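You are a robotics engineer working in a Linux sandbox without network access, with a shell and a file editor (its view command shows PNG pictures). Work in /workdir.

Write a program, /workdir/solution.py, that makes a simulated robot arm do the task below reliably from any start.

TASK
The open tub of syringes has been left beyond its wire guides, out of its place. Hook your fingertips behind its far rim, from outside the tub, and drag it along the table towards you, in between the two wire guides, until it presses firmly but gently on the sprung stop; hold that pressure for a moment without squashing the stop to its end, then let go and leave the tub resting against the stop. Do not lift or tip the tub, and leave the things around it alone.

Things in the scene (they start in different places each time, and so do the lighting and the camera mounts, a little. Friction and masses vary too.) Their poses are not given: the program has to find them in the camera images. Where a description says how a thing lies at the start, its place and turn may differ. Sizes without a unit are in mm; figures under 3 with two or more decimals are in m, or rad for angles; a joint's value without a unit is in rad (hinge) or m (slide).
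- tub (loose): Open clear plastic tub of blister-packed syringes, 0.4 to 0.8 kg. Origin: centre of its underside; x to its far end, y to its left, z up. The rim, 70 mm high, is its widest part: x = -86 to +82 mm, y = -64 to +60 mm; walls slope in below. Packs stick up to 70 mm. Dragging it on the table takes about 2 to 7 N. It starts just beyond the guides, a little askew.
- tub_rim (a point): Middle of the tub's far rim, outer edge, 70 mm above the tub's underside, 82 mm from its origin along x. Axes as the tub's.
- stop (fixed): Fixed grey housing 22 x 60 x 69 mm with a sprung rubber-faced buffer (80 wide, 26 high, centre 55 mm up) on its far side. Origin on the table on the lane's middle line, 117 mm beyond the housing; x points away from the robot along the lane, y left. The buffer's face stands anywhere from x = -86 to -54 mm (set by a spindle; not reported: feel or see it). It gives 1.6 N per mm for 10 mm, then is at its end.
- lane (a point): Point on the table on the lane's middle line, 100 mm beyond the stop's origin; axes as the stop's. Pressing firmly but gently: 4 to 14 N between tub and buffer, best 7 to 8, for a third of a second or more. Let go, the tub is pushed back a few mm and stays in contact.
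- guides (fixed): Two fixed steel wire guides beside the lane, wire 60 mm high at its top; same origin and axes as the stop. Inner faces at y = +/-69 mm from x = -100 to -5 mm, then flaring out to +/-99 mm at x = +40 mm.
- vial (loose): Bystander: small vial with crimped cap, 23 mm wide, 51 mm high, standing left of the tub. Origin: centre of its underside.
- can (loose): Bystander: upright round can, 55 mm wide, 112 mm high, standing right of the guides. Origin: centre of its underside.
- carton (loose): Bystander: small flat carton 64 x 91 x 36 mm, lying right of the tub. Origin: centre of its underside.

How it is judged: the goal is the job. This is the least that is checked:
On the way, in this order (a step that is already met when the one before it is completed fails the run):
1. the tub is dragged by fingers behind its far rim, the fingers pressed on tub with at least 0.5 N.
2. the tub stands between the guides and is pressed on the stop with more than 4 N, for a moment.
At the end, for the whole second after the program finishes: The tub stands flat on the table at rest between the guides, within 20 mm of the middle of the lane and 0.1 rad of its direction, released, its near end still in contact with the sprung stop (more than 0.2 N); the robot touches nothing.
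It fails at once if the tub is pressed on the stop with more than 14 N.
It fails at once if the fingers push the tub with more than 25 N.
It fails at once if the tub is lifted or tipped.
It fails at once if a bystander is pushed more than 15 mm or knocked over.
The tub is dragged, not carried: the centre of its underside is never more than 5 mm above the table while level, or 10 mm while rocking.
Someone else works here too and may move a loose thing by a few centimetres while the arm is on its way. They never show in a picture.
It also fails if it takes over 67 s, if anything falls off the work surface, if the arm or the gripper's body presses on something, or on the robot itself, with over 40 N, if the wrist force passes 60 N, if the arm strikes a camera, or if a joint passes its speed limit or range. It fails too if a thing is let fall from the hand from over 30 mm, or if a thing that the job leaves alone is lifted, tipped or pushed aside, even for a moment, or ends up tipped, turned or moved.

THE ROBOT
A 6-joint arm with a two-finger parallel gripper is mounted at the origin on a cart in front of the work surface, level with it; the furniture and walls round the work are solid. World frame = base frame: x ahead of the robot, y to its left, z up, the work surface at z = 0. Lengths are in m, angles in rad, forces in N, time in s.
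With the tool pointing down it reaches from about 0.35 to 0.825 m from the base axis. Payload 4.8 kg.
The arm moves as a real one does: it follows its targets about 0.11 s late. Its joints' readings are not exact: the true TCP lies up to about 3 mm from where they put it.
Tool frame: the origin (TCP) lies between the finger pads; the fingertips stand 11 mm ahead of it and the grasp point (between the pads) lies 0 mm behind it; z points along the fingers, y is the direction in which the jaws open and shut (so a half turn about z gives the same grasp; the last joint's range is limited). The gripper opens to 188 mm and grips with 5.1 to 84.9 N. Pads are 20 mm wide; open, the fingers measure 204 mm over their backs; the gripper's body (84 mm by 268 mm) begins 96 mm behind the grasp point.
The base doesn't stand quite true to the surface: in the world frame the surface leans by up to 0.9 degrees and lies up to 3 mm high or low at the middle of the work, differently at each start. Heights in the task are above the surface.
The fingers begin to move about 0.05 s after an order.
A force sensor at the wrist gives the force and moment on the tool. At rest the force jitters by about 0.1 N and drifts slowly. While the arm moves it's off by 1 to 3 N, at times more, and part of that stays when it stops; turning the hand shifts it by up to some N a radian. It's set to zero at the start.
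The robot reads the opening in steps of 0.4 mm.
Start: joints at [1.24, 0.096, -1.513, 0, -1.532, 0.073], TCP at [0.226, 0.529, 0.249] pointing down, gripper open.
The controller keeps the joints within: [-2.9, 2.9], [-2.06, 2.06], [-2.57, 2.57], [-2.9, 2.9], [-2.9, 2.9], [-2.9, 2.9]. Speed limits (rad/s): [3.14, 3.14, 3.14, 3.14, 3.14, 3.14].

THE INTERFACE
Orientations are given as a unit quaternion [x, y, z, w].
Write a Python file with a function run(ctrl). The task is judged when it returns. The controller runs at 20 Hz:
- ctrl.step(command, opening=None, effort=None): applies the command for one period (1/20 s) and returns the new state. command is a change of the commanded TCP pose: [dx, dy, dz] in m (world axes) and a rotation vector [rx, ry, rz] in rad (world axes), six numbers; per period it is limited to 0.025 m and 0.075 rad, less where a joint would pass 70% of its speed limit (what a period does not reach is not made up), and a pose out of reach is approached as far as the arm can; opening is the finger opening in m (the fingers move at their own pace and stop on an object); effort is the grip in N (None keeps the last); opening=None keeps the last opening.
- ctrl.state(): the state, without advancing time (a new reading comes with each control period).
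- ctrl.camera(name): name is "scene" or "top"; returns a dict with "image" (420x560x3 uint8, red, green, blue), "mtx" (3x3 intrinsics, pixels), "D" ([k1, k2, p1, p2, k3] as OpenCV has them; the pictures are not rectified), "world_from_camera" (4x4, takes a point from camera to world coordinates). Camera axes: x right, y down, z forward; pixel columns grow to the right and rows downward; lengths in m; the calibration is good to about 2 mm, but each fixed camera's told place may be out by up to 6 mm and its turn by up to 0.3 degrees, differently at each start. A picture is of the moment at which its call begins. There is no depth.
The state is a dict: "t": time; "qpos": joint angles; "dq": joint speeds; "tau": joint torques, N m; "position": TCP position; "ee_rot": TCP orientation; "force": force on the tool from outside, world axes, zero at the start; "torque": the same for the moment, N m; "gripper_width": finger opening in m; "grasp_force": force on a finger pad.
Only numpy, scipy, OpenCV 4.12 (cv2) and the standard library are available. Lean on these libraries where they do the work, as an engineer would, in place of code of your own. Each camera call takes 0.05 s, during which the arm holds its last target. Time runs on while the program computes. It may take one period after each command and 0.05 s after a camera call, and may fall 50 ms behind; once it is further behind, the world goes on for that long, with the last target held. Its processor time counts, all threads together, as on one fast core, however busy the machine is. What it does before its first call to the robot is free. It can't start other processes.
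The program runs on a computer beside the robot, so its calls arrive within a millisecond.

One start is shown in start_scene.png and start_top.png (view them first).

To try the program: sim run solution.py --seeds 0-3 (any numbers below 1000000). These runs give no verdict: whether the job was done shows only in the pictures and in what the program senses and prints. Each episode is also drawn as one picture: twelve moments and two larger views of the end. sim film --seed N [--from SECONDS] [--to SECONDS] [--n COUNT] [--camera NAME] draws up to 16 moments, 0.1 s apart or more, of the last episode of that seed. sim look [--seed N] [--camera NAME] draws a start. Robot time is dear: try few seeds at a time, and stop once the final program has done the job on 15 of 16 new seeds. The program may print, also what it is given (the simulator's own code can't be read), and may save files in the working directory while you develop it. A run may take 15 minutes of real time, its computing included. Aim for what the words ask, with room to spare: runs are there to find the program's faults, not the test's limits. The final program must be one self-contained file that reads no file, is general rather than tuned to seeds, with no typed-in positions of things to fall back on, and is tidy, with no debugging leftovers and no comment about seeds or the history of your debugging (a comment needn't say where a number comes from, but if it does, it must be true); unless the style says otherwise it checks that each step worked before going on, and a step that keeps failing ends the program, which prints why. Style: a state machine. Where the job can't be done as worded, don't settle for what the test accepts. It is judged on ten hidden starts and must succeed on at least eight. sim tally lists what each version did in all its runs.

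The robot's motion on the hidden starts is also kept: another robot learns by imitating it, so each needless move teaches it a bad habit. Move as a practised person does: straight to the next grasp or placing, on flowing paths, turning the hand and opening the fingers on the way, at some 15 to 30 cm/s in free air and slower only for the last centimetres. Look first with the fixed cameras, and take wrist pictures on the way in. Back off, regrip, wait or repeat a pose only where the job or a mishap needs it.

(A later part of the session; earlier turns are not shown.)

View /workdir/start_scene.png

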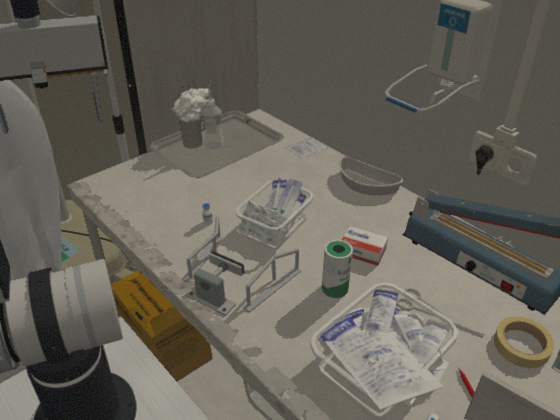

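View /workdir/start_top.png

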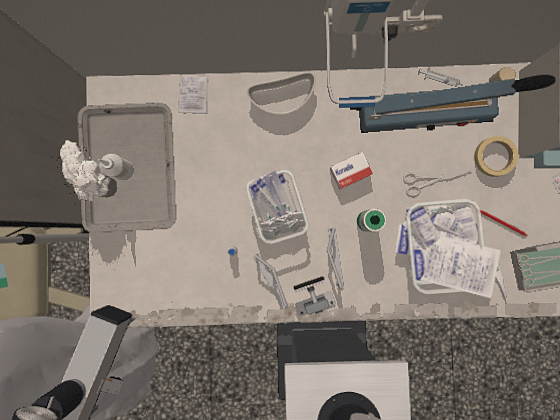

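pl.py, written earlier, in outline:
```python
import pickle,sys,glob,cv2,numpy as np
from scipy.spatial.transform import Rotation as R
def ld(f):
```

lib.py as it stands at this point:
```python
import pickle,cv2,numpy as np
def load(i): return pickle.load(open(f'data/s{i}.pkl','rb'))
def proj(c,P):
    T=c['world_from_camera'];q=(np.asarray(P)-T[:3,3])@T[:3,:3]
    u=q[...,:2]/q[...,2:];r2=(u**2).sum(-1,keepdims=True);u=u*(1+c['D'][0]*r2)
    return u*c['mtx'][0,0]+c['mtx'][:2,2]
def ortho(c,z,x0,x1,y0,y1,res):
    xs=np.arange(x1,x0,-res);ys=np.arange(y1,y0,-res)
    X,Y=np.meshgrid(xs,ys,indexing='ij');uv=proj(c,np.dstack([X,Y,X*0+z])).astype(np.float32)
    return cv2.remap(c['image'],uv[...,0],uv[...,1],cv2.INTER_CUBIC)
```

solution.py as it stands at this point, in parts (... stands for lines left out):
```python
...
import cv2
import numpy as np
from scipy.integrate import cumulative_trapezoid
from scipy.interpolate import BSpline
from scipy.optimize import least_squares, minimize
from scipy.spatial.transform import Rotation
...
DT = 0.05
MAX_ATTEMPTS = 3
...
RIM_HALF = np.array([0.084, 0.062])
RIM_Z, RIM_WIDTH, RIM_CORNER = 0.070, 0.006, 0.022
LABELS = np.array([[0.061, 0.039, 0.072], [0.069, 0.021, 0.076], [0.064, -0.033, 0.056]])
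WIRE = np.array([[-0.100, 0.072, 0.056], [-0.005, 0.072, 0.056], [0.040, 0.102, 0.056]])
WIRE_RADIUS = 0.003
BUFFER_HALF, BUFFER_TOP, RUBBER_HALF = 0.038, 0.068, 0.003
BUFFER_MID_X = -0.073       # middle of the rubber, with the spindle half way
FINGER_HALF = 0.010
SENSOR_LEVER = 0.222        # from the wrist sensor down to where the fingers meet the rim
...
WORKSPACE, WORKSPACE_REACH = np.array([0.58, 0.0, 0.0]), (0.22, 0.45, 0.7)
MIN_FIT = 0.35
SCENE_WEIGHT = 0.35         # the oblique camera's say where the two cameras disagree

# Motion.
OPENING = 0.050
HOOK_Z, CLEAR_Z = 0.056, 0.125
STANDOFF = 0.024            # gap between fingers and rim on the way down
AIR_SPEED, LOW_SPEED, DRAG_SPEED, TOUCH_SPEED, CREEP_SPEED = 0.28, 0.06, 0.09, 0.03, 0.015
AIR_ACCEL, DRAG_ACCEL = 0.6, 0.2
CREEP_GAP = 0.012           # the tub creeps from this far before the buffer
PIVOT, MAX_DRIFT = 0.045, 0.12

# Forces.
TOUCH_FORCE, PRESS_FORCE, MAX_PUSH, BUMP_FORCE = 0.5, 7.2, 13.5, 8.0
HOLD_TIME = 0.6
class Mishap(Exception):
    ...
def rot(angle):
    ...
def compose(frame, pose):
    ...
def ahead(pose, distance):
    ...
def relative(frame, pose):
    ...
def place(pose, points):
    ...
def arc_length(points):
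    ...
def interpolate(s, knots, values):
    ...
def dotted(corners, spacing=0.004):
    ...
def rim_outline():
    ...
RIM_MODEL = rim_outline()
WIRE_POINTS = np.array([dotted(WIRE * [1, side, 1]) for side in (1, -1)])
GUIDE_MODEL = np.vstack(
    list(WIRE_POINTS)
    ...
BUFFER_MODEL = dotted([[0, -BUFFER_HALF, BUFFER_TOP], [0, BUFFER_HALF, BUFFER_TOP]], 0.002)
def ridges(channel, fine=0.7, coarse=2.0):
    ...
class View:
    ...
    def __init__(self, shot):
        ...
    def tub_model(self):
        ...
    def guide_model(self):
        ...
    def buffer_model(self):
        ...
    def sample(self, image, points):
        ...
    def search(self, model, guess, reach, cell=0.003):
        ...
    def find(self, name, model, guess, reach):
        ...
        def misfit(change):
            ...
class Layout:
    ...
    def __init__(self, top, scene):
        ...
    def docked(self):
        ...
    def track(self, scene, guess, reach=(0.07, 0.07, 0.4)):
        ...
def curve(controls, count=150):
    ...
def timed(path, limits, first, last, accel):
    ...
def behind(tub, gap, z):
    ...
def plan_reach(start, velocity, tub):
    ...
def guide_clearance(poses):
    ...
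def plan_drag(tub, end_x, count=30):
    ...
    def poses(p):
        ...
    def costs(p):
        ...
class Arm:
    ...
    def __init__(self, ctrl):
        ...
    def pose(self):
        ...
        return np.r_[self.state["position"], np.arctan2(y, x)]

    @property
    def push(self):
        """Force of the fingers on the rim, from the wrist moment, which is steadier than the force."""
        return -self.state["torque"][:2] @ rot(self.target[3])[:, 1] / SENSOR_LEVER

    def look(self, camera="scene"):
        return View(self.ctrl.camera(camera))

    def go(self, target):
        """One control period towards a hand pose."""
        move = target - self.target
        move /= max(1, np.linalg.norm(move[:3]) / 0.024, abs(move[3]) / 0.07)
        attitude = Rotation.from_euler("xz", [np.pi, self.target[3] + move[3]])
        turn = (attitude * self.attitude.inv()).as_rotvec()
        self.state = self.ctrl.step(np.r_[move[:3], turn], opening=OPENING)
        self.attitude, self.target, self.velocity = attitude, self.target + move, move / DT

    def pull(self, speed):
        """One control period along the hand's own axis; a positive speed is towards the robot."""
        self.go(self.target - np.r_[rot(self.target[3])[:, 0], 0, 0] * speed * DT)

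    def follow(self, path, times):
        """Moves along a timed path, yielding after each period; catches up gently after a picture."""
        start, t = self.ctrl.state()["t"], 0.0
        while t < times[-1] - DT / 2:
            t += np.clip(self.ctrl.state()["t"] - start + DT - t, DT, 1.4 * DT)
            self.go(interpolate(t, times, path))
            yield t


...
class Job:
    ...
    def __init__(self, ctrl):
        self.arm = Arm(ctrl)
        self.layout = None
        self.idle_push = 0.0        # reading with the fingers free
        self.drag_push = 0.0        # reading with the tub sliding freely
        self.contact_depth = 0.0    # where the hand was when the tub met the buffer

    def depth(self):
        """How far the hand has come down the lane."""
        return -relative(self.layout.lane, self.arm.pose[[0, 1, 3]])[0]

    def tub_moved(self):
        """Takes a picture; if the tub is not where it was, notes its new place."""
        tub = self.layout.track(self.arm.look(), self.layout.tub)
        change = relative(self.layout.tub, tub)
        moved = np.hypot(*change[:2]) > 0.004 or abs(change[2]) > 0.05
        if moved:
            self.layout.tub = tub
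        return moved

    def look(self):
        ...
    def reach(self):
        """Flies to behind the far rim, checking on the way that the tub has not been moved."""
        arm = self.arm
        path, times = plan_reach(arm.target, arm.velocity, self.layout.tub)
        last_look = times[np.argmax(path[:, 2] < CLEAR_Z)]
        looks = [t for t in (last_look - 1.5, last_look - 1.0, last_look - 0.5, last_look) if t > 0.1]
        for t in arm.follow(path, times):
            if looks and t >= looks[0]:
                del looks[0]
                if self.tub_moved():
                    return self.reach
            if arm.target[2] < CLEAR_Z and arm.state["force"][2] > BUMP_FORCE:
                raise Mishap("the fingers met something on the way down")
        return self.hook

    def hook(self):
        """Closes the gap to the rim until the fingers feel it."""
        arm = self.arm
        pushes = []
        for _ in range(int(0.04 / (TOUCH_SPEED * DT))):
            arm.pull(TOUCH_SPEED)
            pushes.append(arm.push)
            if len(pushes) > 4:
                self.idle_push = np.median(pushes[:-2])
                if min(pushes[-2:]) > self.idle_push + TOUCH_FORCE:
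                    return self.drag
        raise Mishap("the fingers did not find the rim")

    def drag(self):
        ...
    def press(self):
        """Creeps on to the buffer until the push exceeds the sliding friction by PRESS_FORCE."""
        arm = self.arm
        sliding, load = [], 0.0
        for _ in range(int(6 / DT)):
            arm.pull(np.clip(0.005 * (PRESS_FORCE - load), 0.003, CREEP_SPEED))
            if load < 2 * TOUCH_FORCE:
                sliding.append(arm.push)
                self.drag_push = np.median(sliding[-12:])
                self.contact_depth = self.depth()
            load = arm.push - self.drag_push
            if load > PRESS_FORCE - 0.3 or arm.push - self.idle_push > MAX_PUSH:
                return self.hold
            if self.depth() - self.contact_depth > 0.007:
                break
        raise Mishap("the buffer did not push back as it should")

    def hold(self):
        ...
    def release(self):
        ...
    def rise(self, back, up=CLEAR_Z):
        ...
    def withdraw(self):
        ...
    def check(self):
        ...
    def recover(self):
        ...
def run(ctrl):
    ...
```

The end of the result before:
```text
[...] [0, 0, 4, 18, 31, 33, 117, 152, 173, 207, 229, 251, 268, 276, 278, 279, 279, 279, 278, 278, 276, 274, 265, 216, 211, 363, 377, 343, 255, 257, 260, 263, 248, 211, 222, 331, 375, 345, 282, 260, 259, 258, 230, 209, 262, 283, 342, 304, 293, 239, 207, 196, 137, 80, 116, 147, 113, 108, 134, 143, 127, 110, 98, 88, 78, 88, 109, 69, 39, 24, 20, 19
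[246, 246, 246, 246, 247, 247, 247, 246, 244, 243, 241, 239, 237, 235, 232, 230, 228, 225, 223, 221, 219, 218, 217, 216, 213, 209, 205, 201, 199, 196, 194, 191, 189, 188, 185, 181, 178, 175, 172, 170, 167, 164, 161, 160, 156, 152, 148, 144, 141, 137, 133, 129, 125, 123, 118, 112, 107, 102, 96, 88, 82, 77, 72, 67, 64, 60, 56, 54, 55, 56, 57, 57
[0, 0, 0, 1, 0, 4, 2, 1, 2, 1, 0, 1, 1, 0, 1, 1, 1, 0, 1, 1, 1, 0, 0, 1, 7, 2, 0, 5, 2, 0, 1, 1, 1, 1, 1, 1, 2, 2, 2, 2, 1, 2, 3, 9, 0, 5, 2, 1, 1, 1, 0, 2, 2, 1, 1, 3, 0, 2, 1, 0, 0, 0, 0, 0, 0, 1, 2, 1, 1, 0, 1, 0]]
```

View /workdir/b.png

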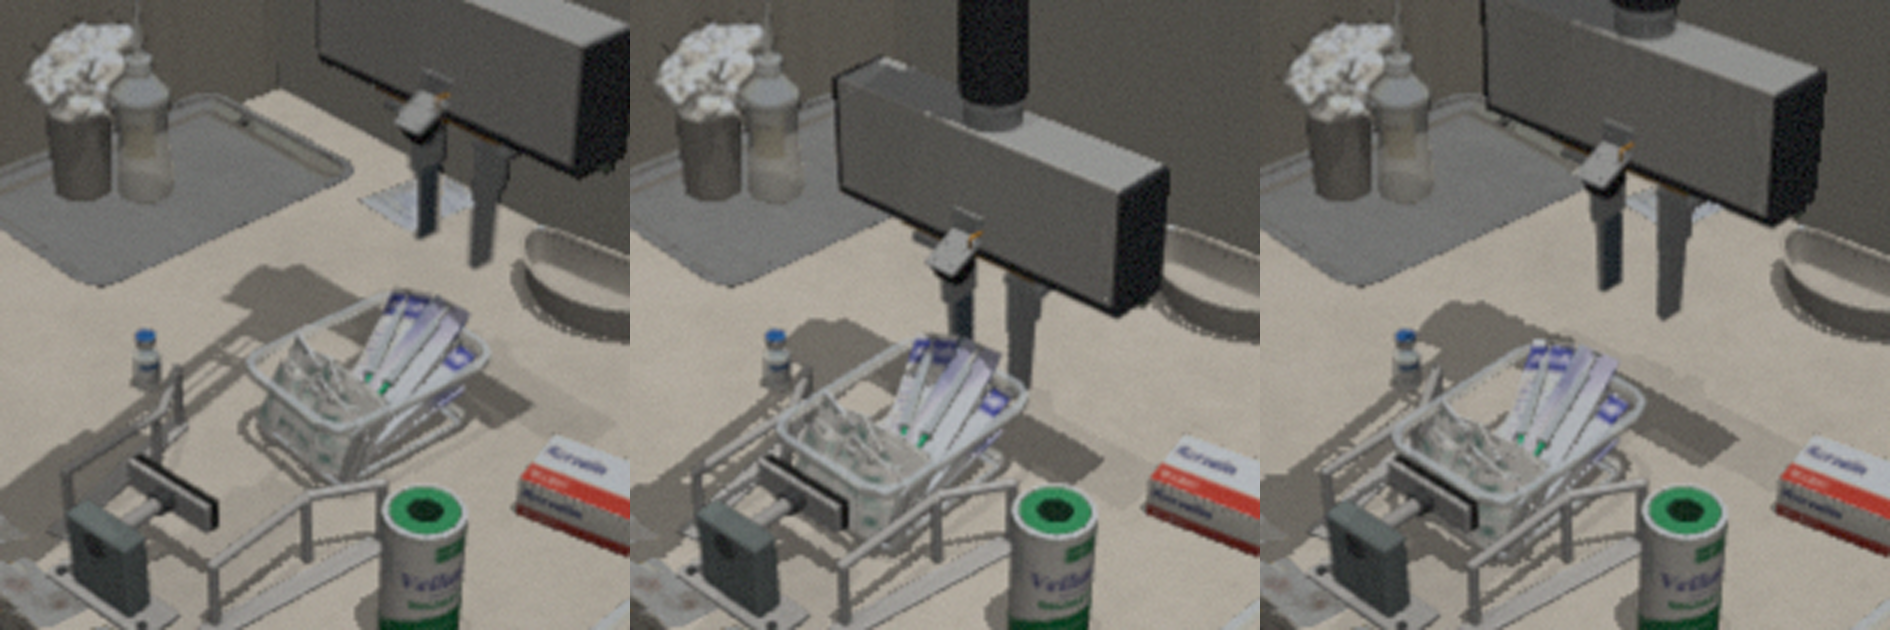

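```bash
cd /workdir; cat > edit.py <<'E'
s=open('solution.py').read()
def rep(a,b):
    global s
    assert s.count(a)==1,a
    s=s.replace(a,b)
rep('''        """Moves along a timed path, yielding after each period; catches up gently after a picture."""
        start, t = self.ctrl.state()["t"], 0.0
        while t < times[-1] - DT / 2:
            t += np.clip(self.ctrl.state()["t"] - start + DT - t, DT, 1.4 * DT)
''','''        """Moves along a timed path, yielding the time along it after each period."""
        for t in np.linspace(0, times[-1], int(np.ceil(times[-1] / DT)) + 1)[1:]:
''')
rep('''    def pull(self, speed):
        """One control period along the hand's own axis; a positive speed is towards the robot."""
        self.go(self.target - np.r_[rot(self.target[3])[:, 0], 0, 0] * speed * DT)
''','''    def pull(self, speed, sink=0.0):
        """One control period at `speed` towards the robot, square to the jaws, and `sink` downwards."""
        self.go(self.target - np.r_[rot(self.target[3])[:, 0] * speed, sink, 0] * DT)
''')
rep('(last_look - 1.5, last_look - 1.0, last_look - 0.5, last_look)','(last_look - 0.7, last_look)')
rep('''        pushes = []
''','''        pushes, lifts = [], []
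''')
rep('''            pushes.append(arm.push)
''','''            pushes.append(arm.push)
            lifts.append(arm.lift)
''')
rep("self.idle_push = np.median(pushes[:-2])","self.idle_push, self.idle_lift = np.median(pushes[:-2]), np.median(lifts[:-2])")
rep('''        self.idle_push = 0.0        # reading with the fingers free
''','''        self.idle_push = 0.0        # readings with the fingers free
        self.idle_lift = 0.0
''')
rep('''    def look(self, camera''','''    @property
    def lift(self):
        """Upward force of the fingers on what they touch."""
        return -self.state["force"][2]

    def look(self, camera''')
rep('arm.state["force"][2] > BUMP_FORCE','arm.lift < -BUMP_FORCE')
rep('''    def tub_moved(self):''','''    def settle(self):
        """Downward speed that keeps the fingers from carrying any of the tub's weight."""
        if abs(self.arm.target[2] - HOOK_Z) > 0.004:
            return 0.0
        return np.clip(0.003 * (self.arm.lift - self.idle_lift), -0.006, 0.006)

    def tub_moved(self):''')
rep("0.003, CREEP_SPEED))","0.003, CREEP_SPEED), self.settle())")
rep("STANDOFF = 0.024","STANDOFF = 0.022")
open('solution.py','w').write(s)
E
python3 edit.py; sh mkdev.sh; sim run dev.py --seeds 16-19 | grep -v drawn;  python3 pl.py -4 0 v
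```

View /workdir/a.png

```text
seed 16: ran (10.55 s, 0.1 s of it while the program computed)
  peaks (forces smoothed over 0.04 s; joint_speed as a share of its limit): {'wrist_N': 8.84, 'joint_speed': 0.15}
  printed:
      t 1.65 reach tub [0.132 0.011 0.086] hand [-0.051  0.127  0.391] z 0.188
      t 2.40 reach tub [0.132 0.011 0.083] hand [0.093 0.012 0.05 ] z 0.136
      t 5.55 drag tub [0.012 0.    0.017] hand [ 0.093 -0.003 -0.015] z 0.059
    held 7.2 N on the stop, beyond 1.4 N of sliding friction
    creep 14.2 compress 3.8
      t 9.25 check tub [-0.001  0.001  0.012] hand [ 0.127 -0.004 -0.012] z 0.121
    the tub rests against the stop
    [0.88, 0.88, 1.1, 0.74, 0.89, 0.86, 0.89, 0.91]
seed 17: stopped at 3.03 s: the arm or the gripper's body pressed on something with over 40 N (gripper body/arm wrist3 on soap_dispenser_c9) (3.03 s, 0.1 s of it while the program computed)
  peaks (forces smoothed over 0.04 s; joint_speed as a share of its limit): {'wrist_N': 36.21, 'joint_speed': 0.21}
  printed:
      t 2.05 reach tub [ 0.122 -0.02   0.05 ] hand [-0.032  0.163  0.338] z 0.181
      t 2.80 reach tub [ 0.121 -0.02   0.043] hand [0.09  0.029 0.062] z 0.139
    [1.02, 0.99, 0.6, 0.69, 1.0, 1.0]
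seed 18: ran (11.06 s, 0.11 s of it while the program computed)
  peaks (forces smoothed over 0.04 s; joint_speed as a share of its limit): {'wrist_N': 8.48, 'joint_speed': 0.15}
  printed:
      t 1.86 reach tub [ 0.124  0.01  -0.111] hand [-0.063  0.105  0.421] z 0.182
      t 2.61 reach tub [ 0.125  0.011 -0.116] hand [0.093 0.01  0.06 ] z 0.132
      t 5.81 drag tub [ 0.013 -0.     0.002] hand [0.09  0.002 0.009] z 0.056
    held 7.1 N on the stop, beyond 1.1 N of sliding friction
    creep 14.9 compress 3.8
      t 9.76 check tub [ 0.    -0.003  0.009] hand [ 0.121  0.002 -0.006] z 0.119
    the tub rests against the stop
    [0.96, 0.63, 0.94, 0.71, 0.65, 0.6, 0.59, 0.63]
seed 19: ran (10.66 s, 0.11 s of it while the program computed)
  peaks (forces smoothed over 0.04 s; joint_speed as a share of its limit): {'wrist_N': 8.52, 'joint_speed': 0.15}
  printed:
      t 1.96 reach tub [ 0.127 -0.002  0.142] hand [-0.017  0.176  0.307] z 0.182
      t 2.76 reach tub [ 0.127 -0.002  0.146] hand [0.098 0.02  0.037] z 0.131
      t 5.76 drag tub [ 0.015 -0.003  0.021] hand [ 0.093 -0.001 -0.02 ] z 0.057
    held 7.2 N on the stop, beyond 1.2 N of sliding friction
    creep 14.9 compress 3.5
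      t 9.36 check tub [-0.    -0.002  0.021] hand [ 0.126 -0.002 -0.017] z 0.119
    the tub rests against the stop
    [1.06, 0.78, 0.65, 0.69, 0.79, 0.8, 0.73, 0.77]
4 run
```

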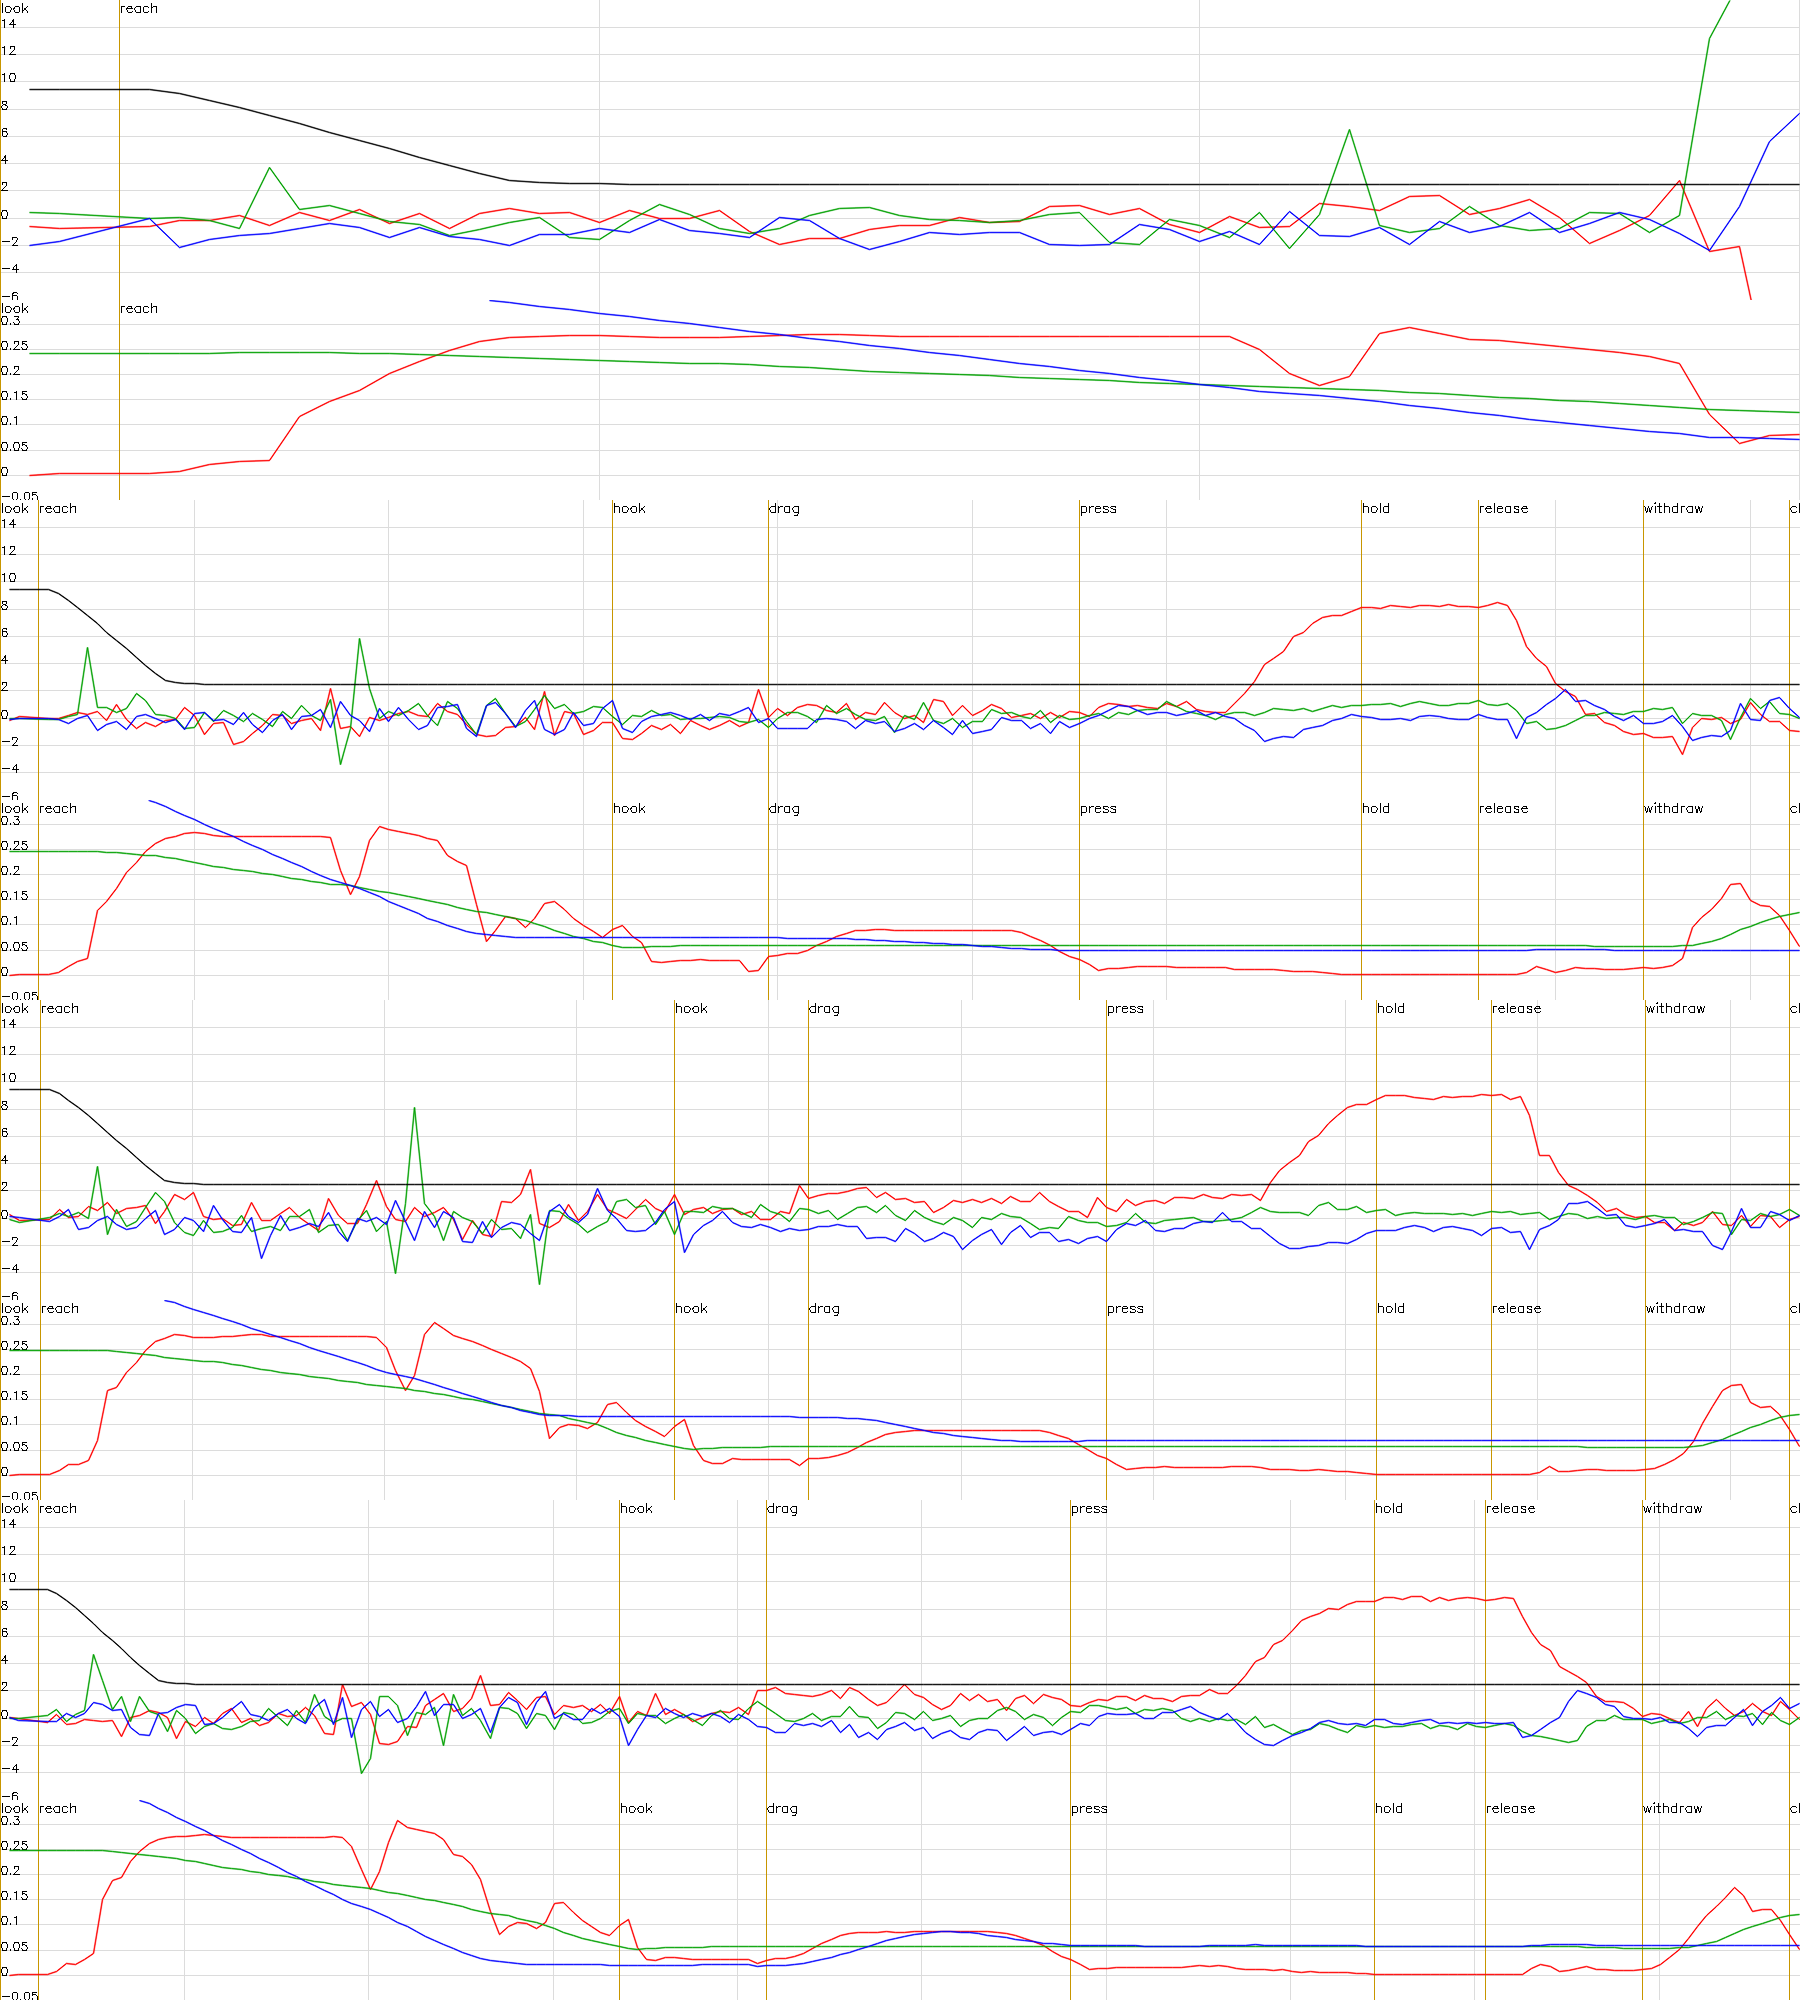

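```bash
cd /workdir; sim film --seed 17 --from 2.4 --to 3.1 --n 4 --camera top; cat > t8.py <<'E'
from pl import *; from lib import *
np.set_printoptions(precision=3,suppress=True,linewidth=250)
fs=sorted(glob.glob('data/r_*'))
for f in fs:
    d,t,p,F,c,yaw,g=ld(f)
    if t[-1]<4: D=d;print(np.c_[t,p,yaw,F][-8:])
top,sc=D['shots'][0][2],D['shots'][1][2]
cv2.imwrite('b.png',np.hstack([cv2.resize(top['image'][0:250,230:450,::-1],None,fx=4,fy=4,interpolation=cv2.INTER_CUBIC),cv2.resize(D['shots'][-1][2]['image'][0:250,270:520,::-1],None,fx=4,fy=4,interpolation=cv2.INTER_CUBIC)]))
T=[]
for i in range(12):
    d=load(i);T.append(np.hstack([ortho(d[n],.33,.6,.95,-.15,.2,.0015) for n in('top','scene')]))
cv2.imwrite('a.png',np.vstack([np.hstack(T[i:i+4]) for i in (0,4,8)])[...,::-1])
E
python3 t8.py
```

View /workdir/b.png

View /workdir/a.png

```text
picture: /workdir/pics/part_1_17.png
[[  2.65    0.674   0.197   0.146   0.297  -1.922  -0.172  -0.387]
 [  2.7     0.684   0.191   0.143   0.279  -0.959   0.12    0.435]
 [  2.75    0.693   0.184   0.139   0.262   0.499  -0.99   -0.076]
 [  2.8     0.702   0.178   0.135   0.246   2.64    0.895  -1.133]
 [  2.85    0.705   0.174   0.132   0.225  -5.305  12.288  -2.373]
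 [  2.9     0.706   0.176   0.129   0.226  -5.907  16.484   0.82 ]
 [  2.95    0.709   0.177   0.127   0.218 -17.736  23.773   5.61 ]
 [  3.      0.712   0.179   0.124   0.212 -19.879  29.15    7.647]]
```

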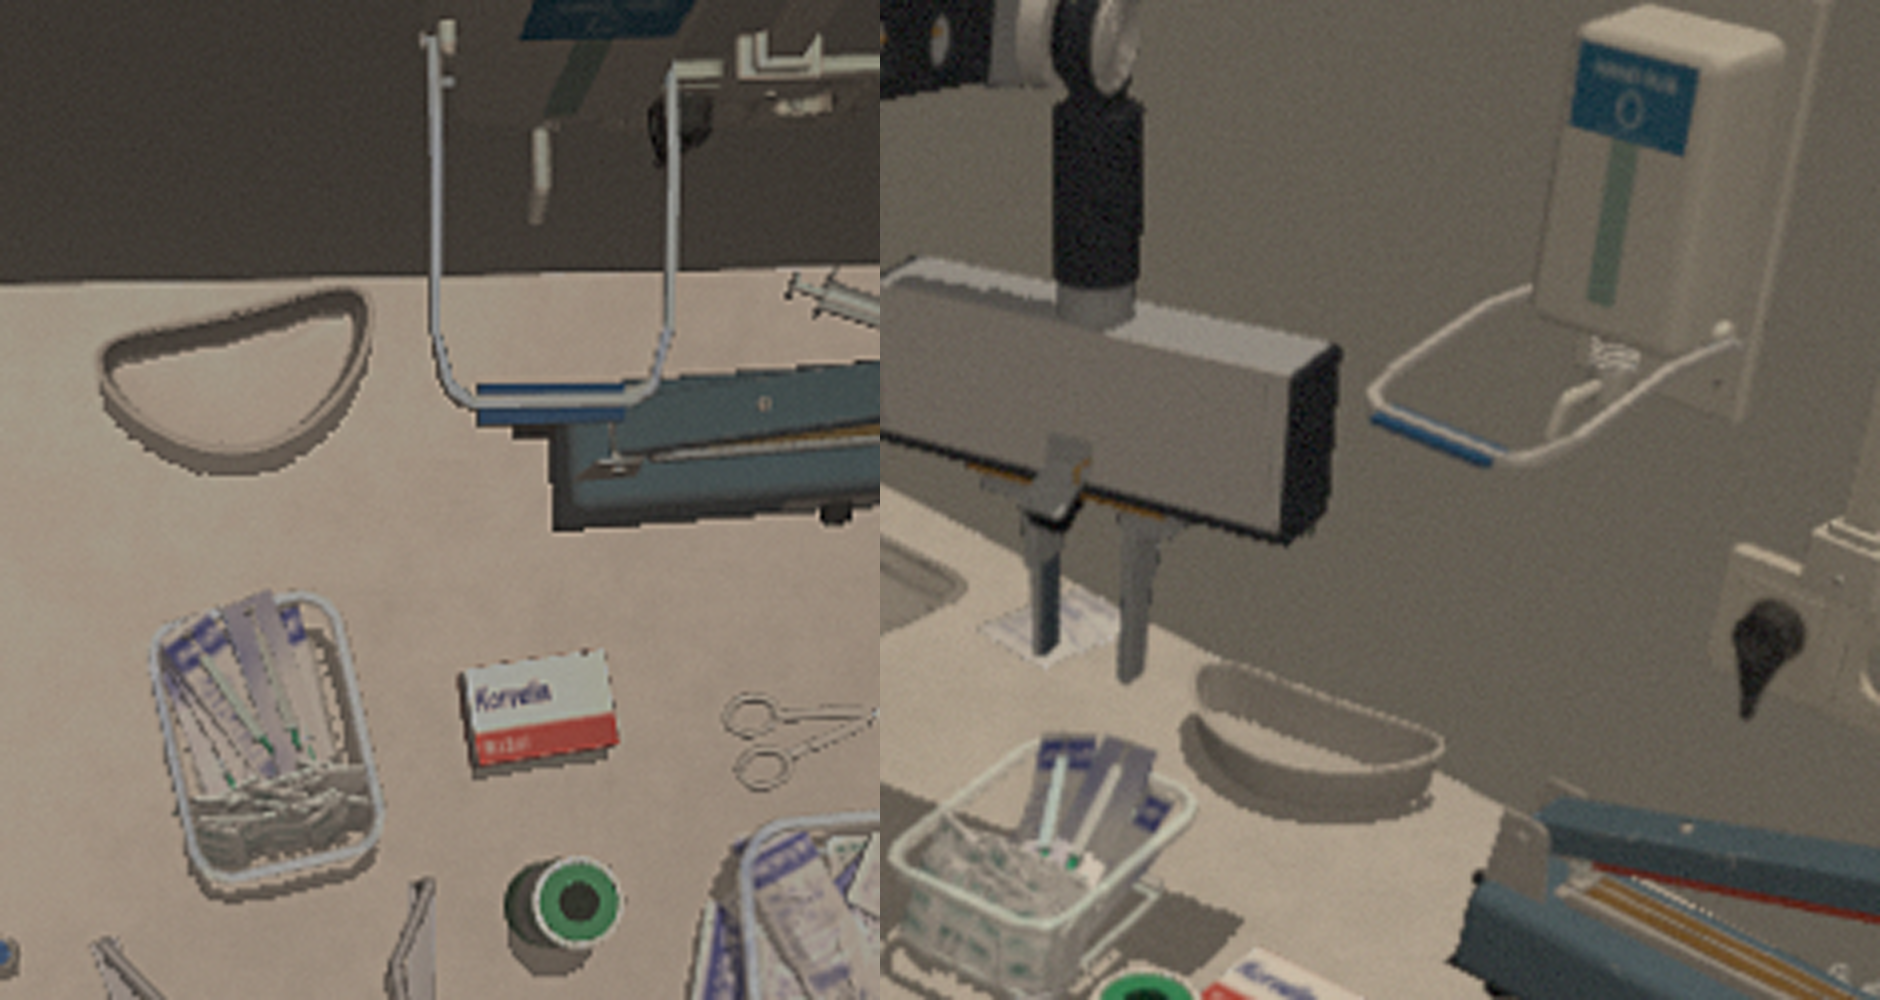

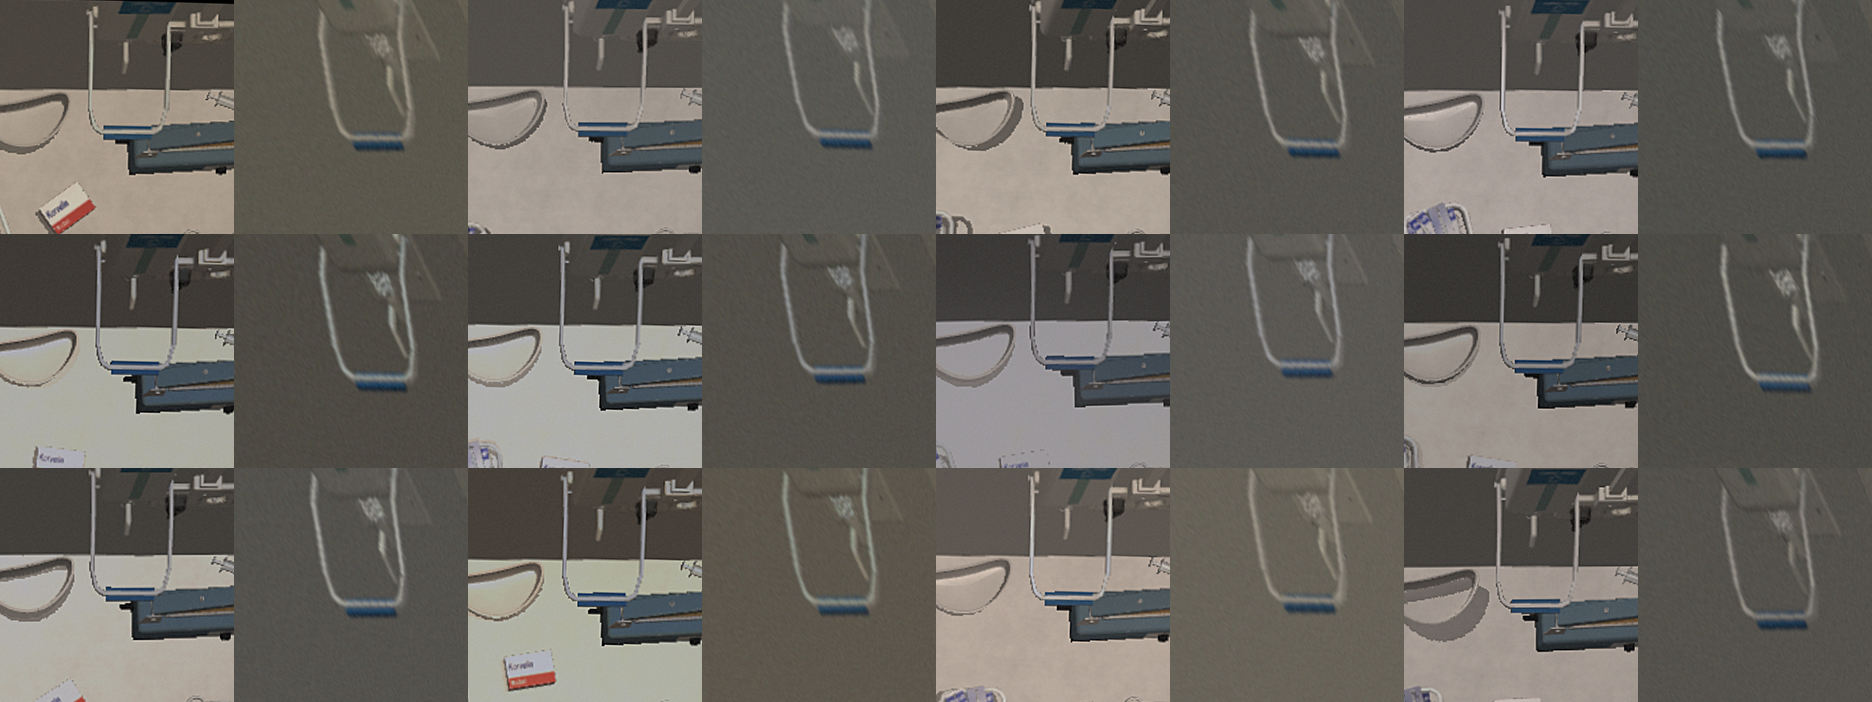

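```bash
cd /workdir; cat > t9.py <<'E'
from pl import *; from lib import *
from scipy.optimize import least_squares
np.set_printoptions(precision=3,suppress=True,linewidth=250)
for f in sorted(glob.glob('data/r_*')):
    d,t,p,F,c,yaw,g=ld(f)
    if t[-1]<4: D=d
top,sc=D['shots'][0][2],D['shots'][-1][2];st=D['shots'][-1][0]
T=lambda u,v:np.array([u/4+230-.375,v/4-.375]);S=lambda u,v:np.array([(u-880)/4+270-.375,v/4-.375])
def tri(a,b):
    r=least_squares(lambda P:np.r_[proj(top,P)-a,proj(sc,P)-b],[.7,.1,.1]);return r.x,r.fun
print('grip L',tri(T(478,404),S(1375,412)),'R',tri(T(626,402),S(1500,458)))
print('arm pivot R',tri(T(675,70),S(1735,340)))
print('bowl L',tri(T(100,365),S(1198,672)),'R',tri(T(368,298),S(1442,748)))
Rm=R.from_quat(st['ee_rot']).as_matrix()
for n,uv in (('nearRtop',S(1288,375)),('nearRbot',S(1283,540)),('farRtop',S(1337,347))):
    r=least_squares(lambda q:proj(sc,st['position']+Rm@[q[0],.134,-q[1]])-uv,[0,.1]);print(n,r.x)
Z=[]
for i in range(12):
    d=load(i);ps=[]
    o=[]
    for z in (.045,):
        o=[ortho(d[n],z,.45,.92,.05,.8,.001) for n in('top','scene')]
    if i in(0,3):Z.append(np.hstack(o))
cv2.imwrite('a.png',np.vstack(Z)[...,::-1])
cv2.imwrite('b.png',np.hstack([cv2.resize(top['image'][80:260,40:220,::-1],None,fx=5,fy=5,interpolation=cv2.INTER_CUBIC),cv2.resize(D['shots'][1][2]['image'][40:220,130:310,::-1],None,fx=5,fy=5,interpolation=cv2.INTER_CUBIC)]))
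pickle.dump((top,sc),open('data/c17.pk','wb'))
E
python3 t9.py
```

View /workdir/a.png

View /workdir/b.png

```text
grip L (array([0.747, 0.036, 0.323]), array([-0.11 ,  0.111,  0.162, -0.031])) R (array([ 0.748, -0.039,  0.323]), array([ 0.823, -0.791, -1.137,  0.246]))
arm pivot R (array([ 0.905, -0.064,  0.347]), array([ 2.245, -1.863, -3.149,  0.876]))
bowl L (array([0.849, 0.236, 0.038]), array([-0.131,  0.149,  0.209, -0.029])) R (array([0.888, 0.064, 0.042]), array([ 0.342, -0.345, -0.485,  0.091]))
nearRtop [-0.044  0.22 ]
nearRbot [-0.035  0.125]
farRtop [0.014 0.215]
```

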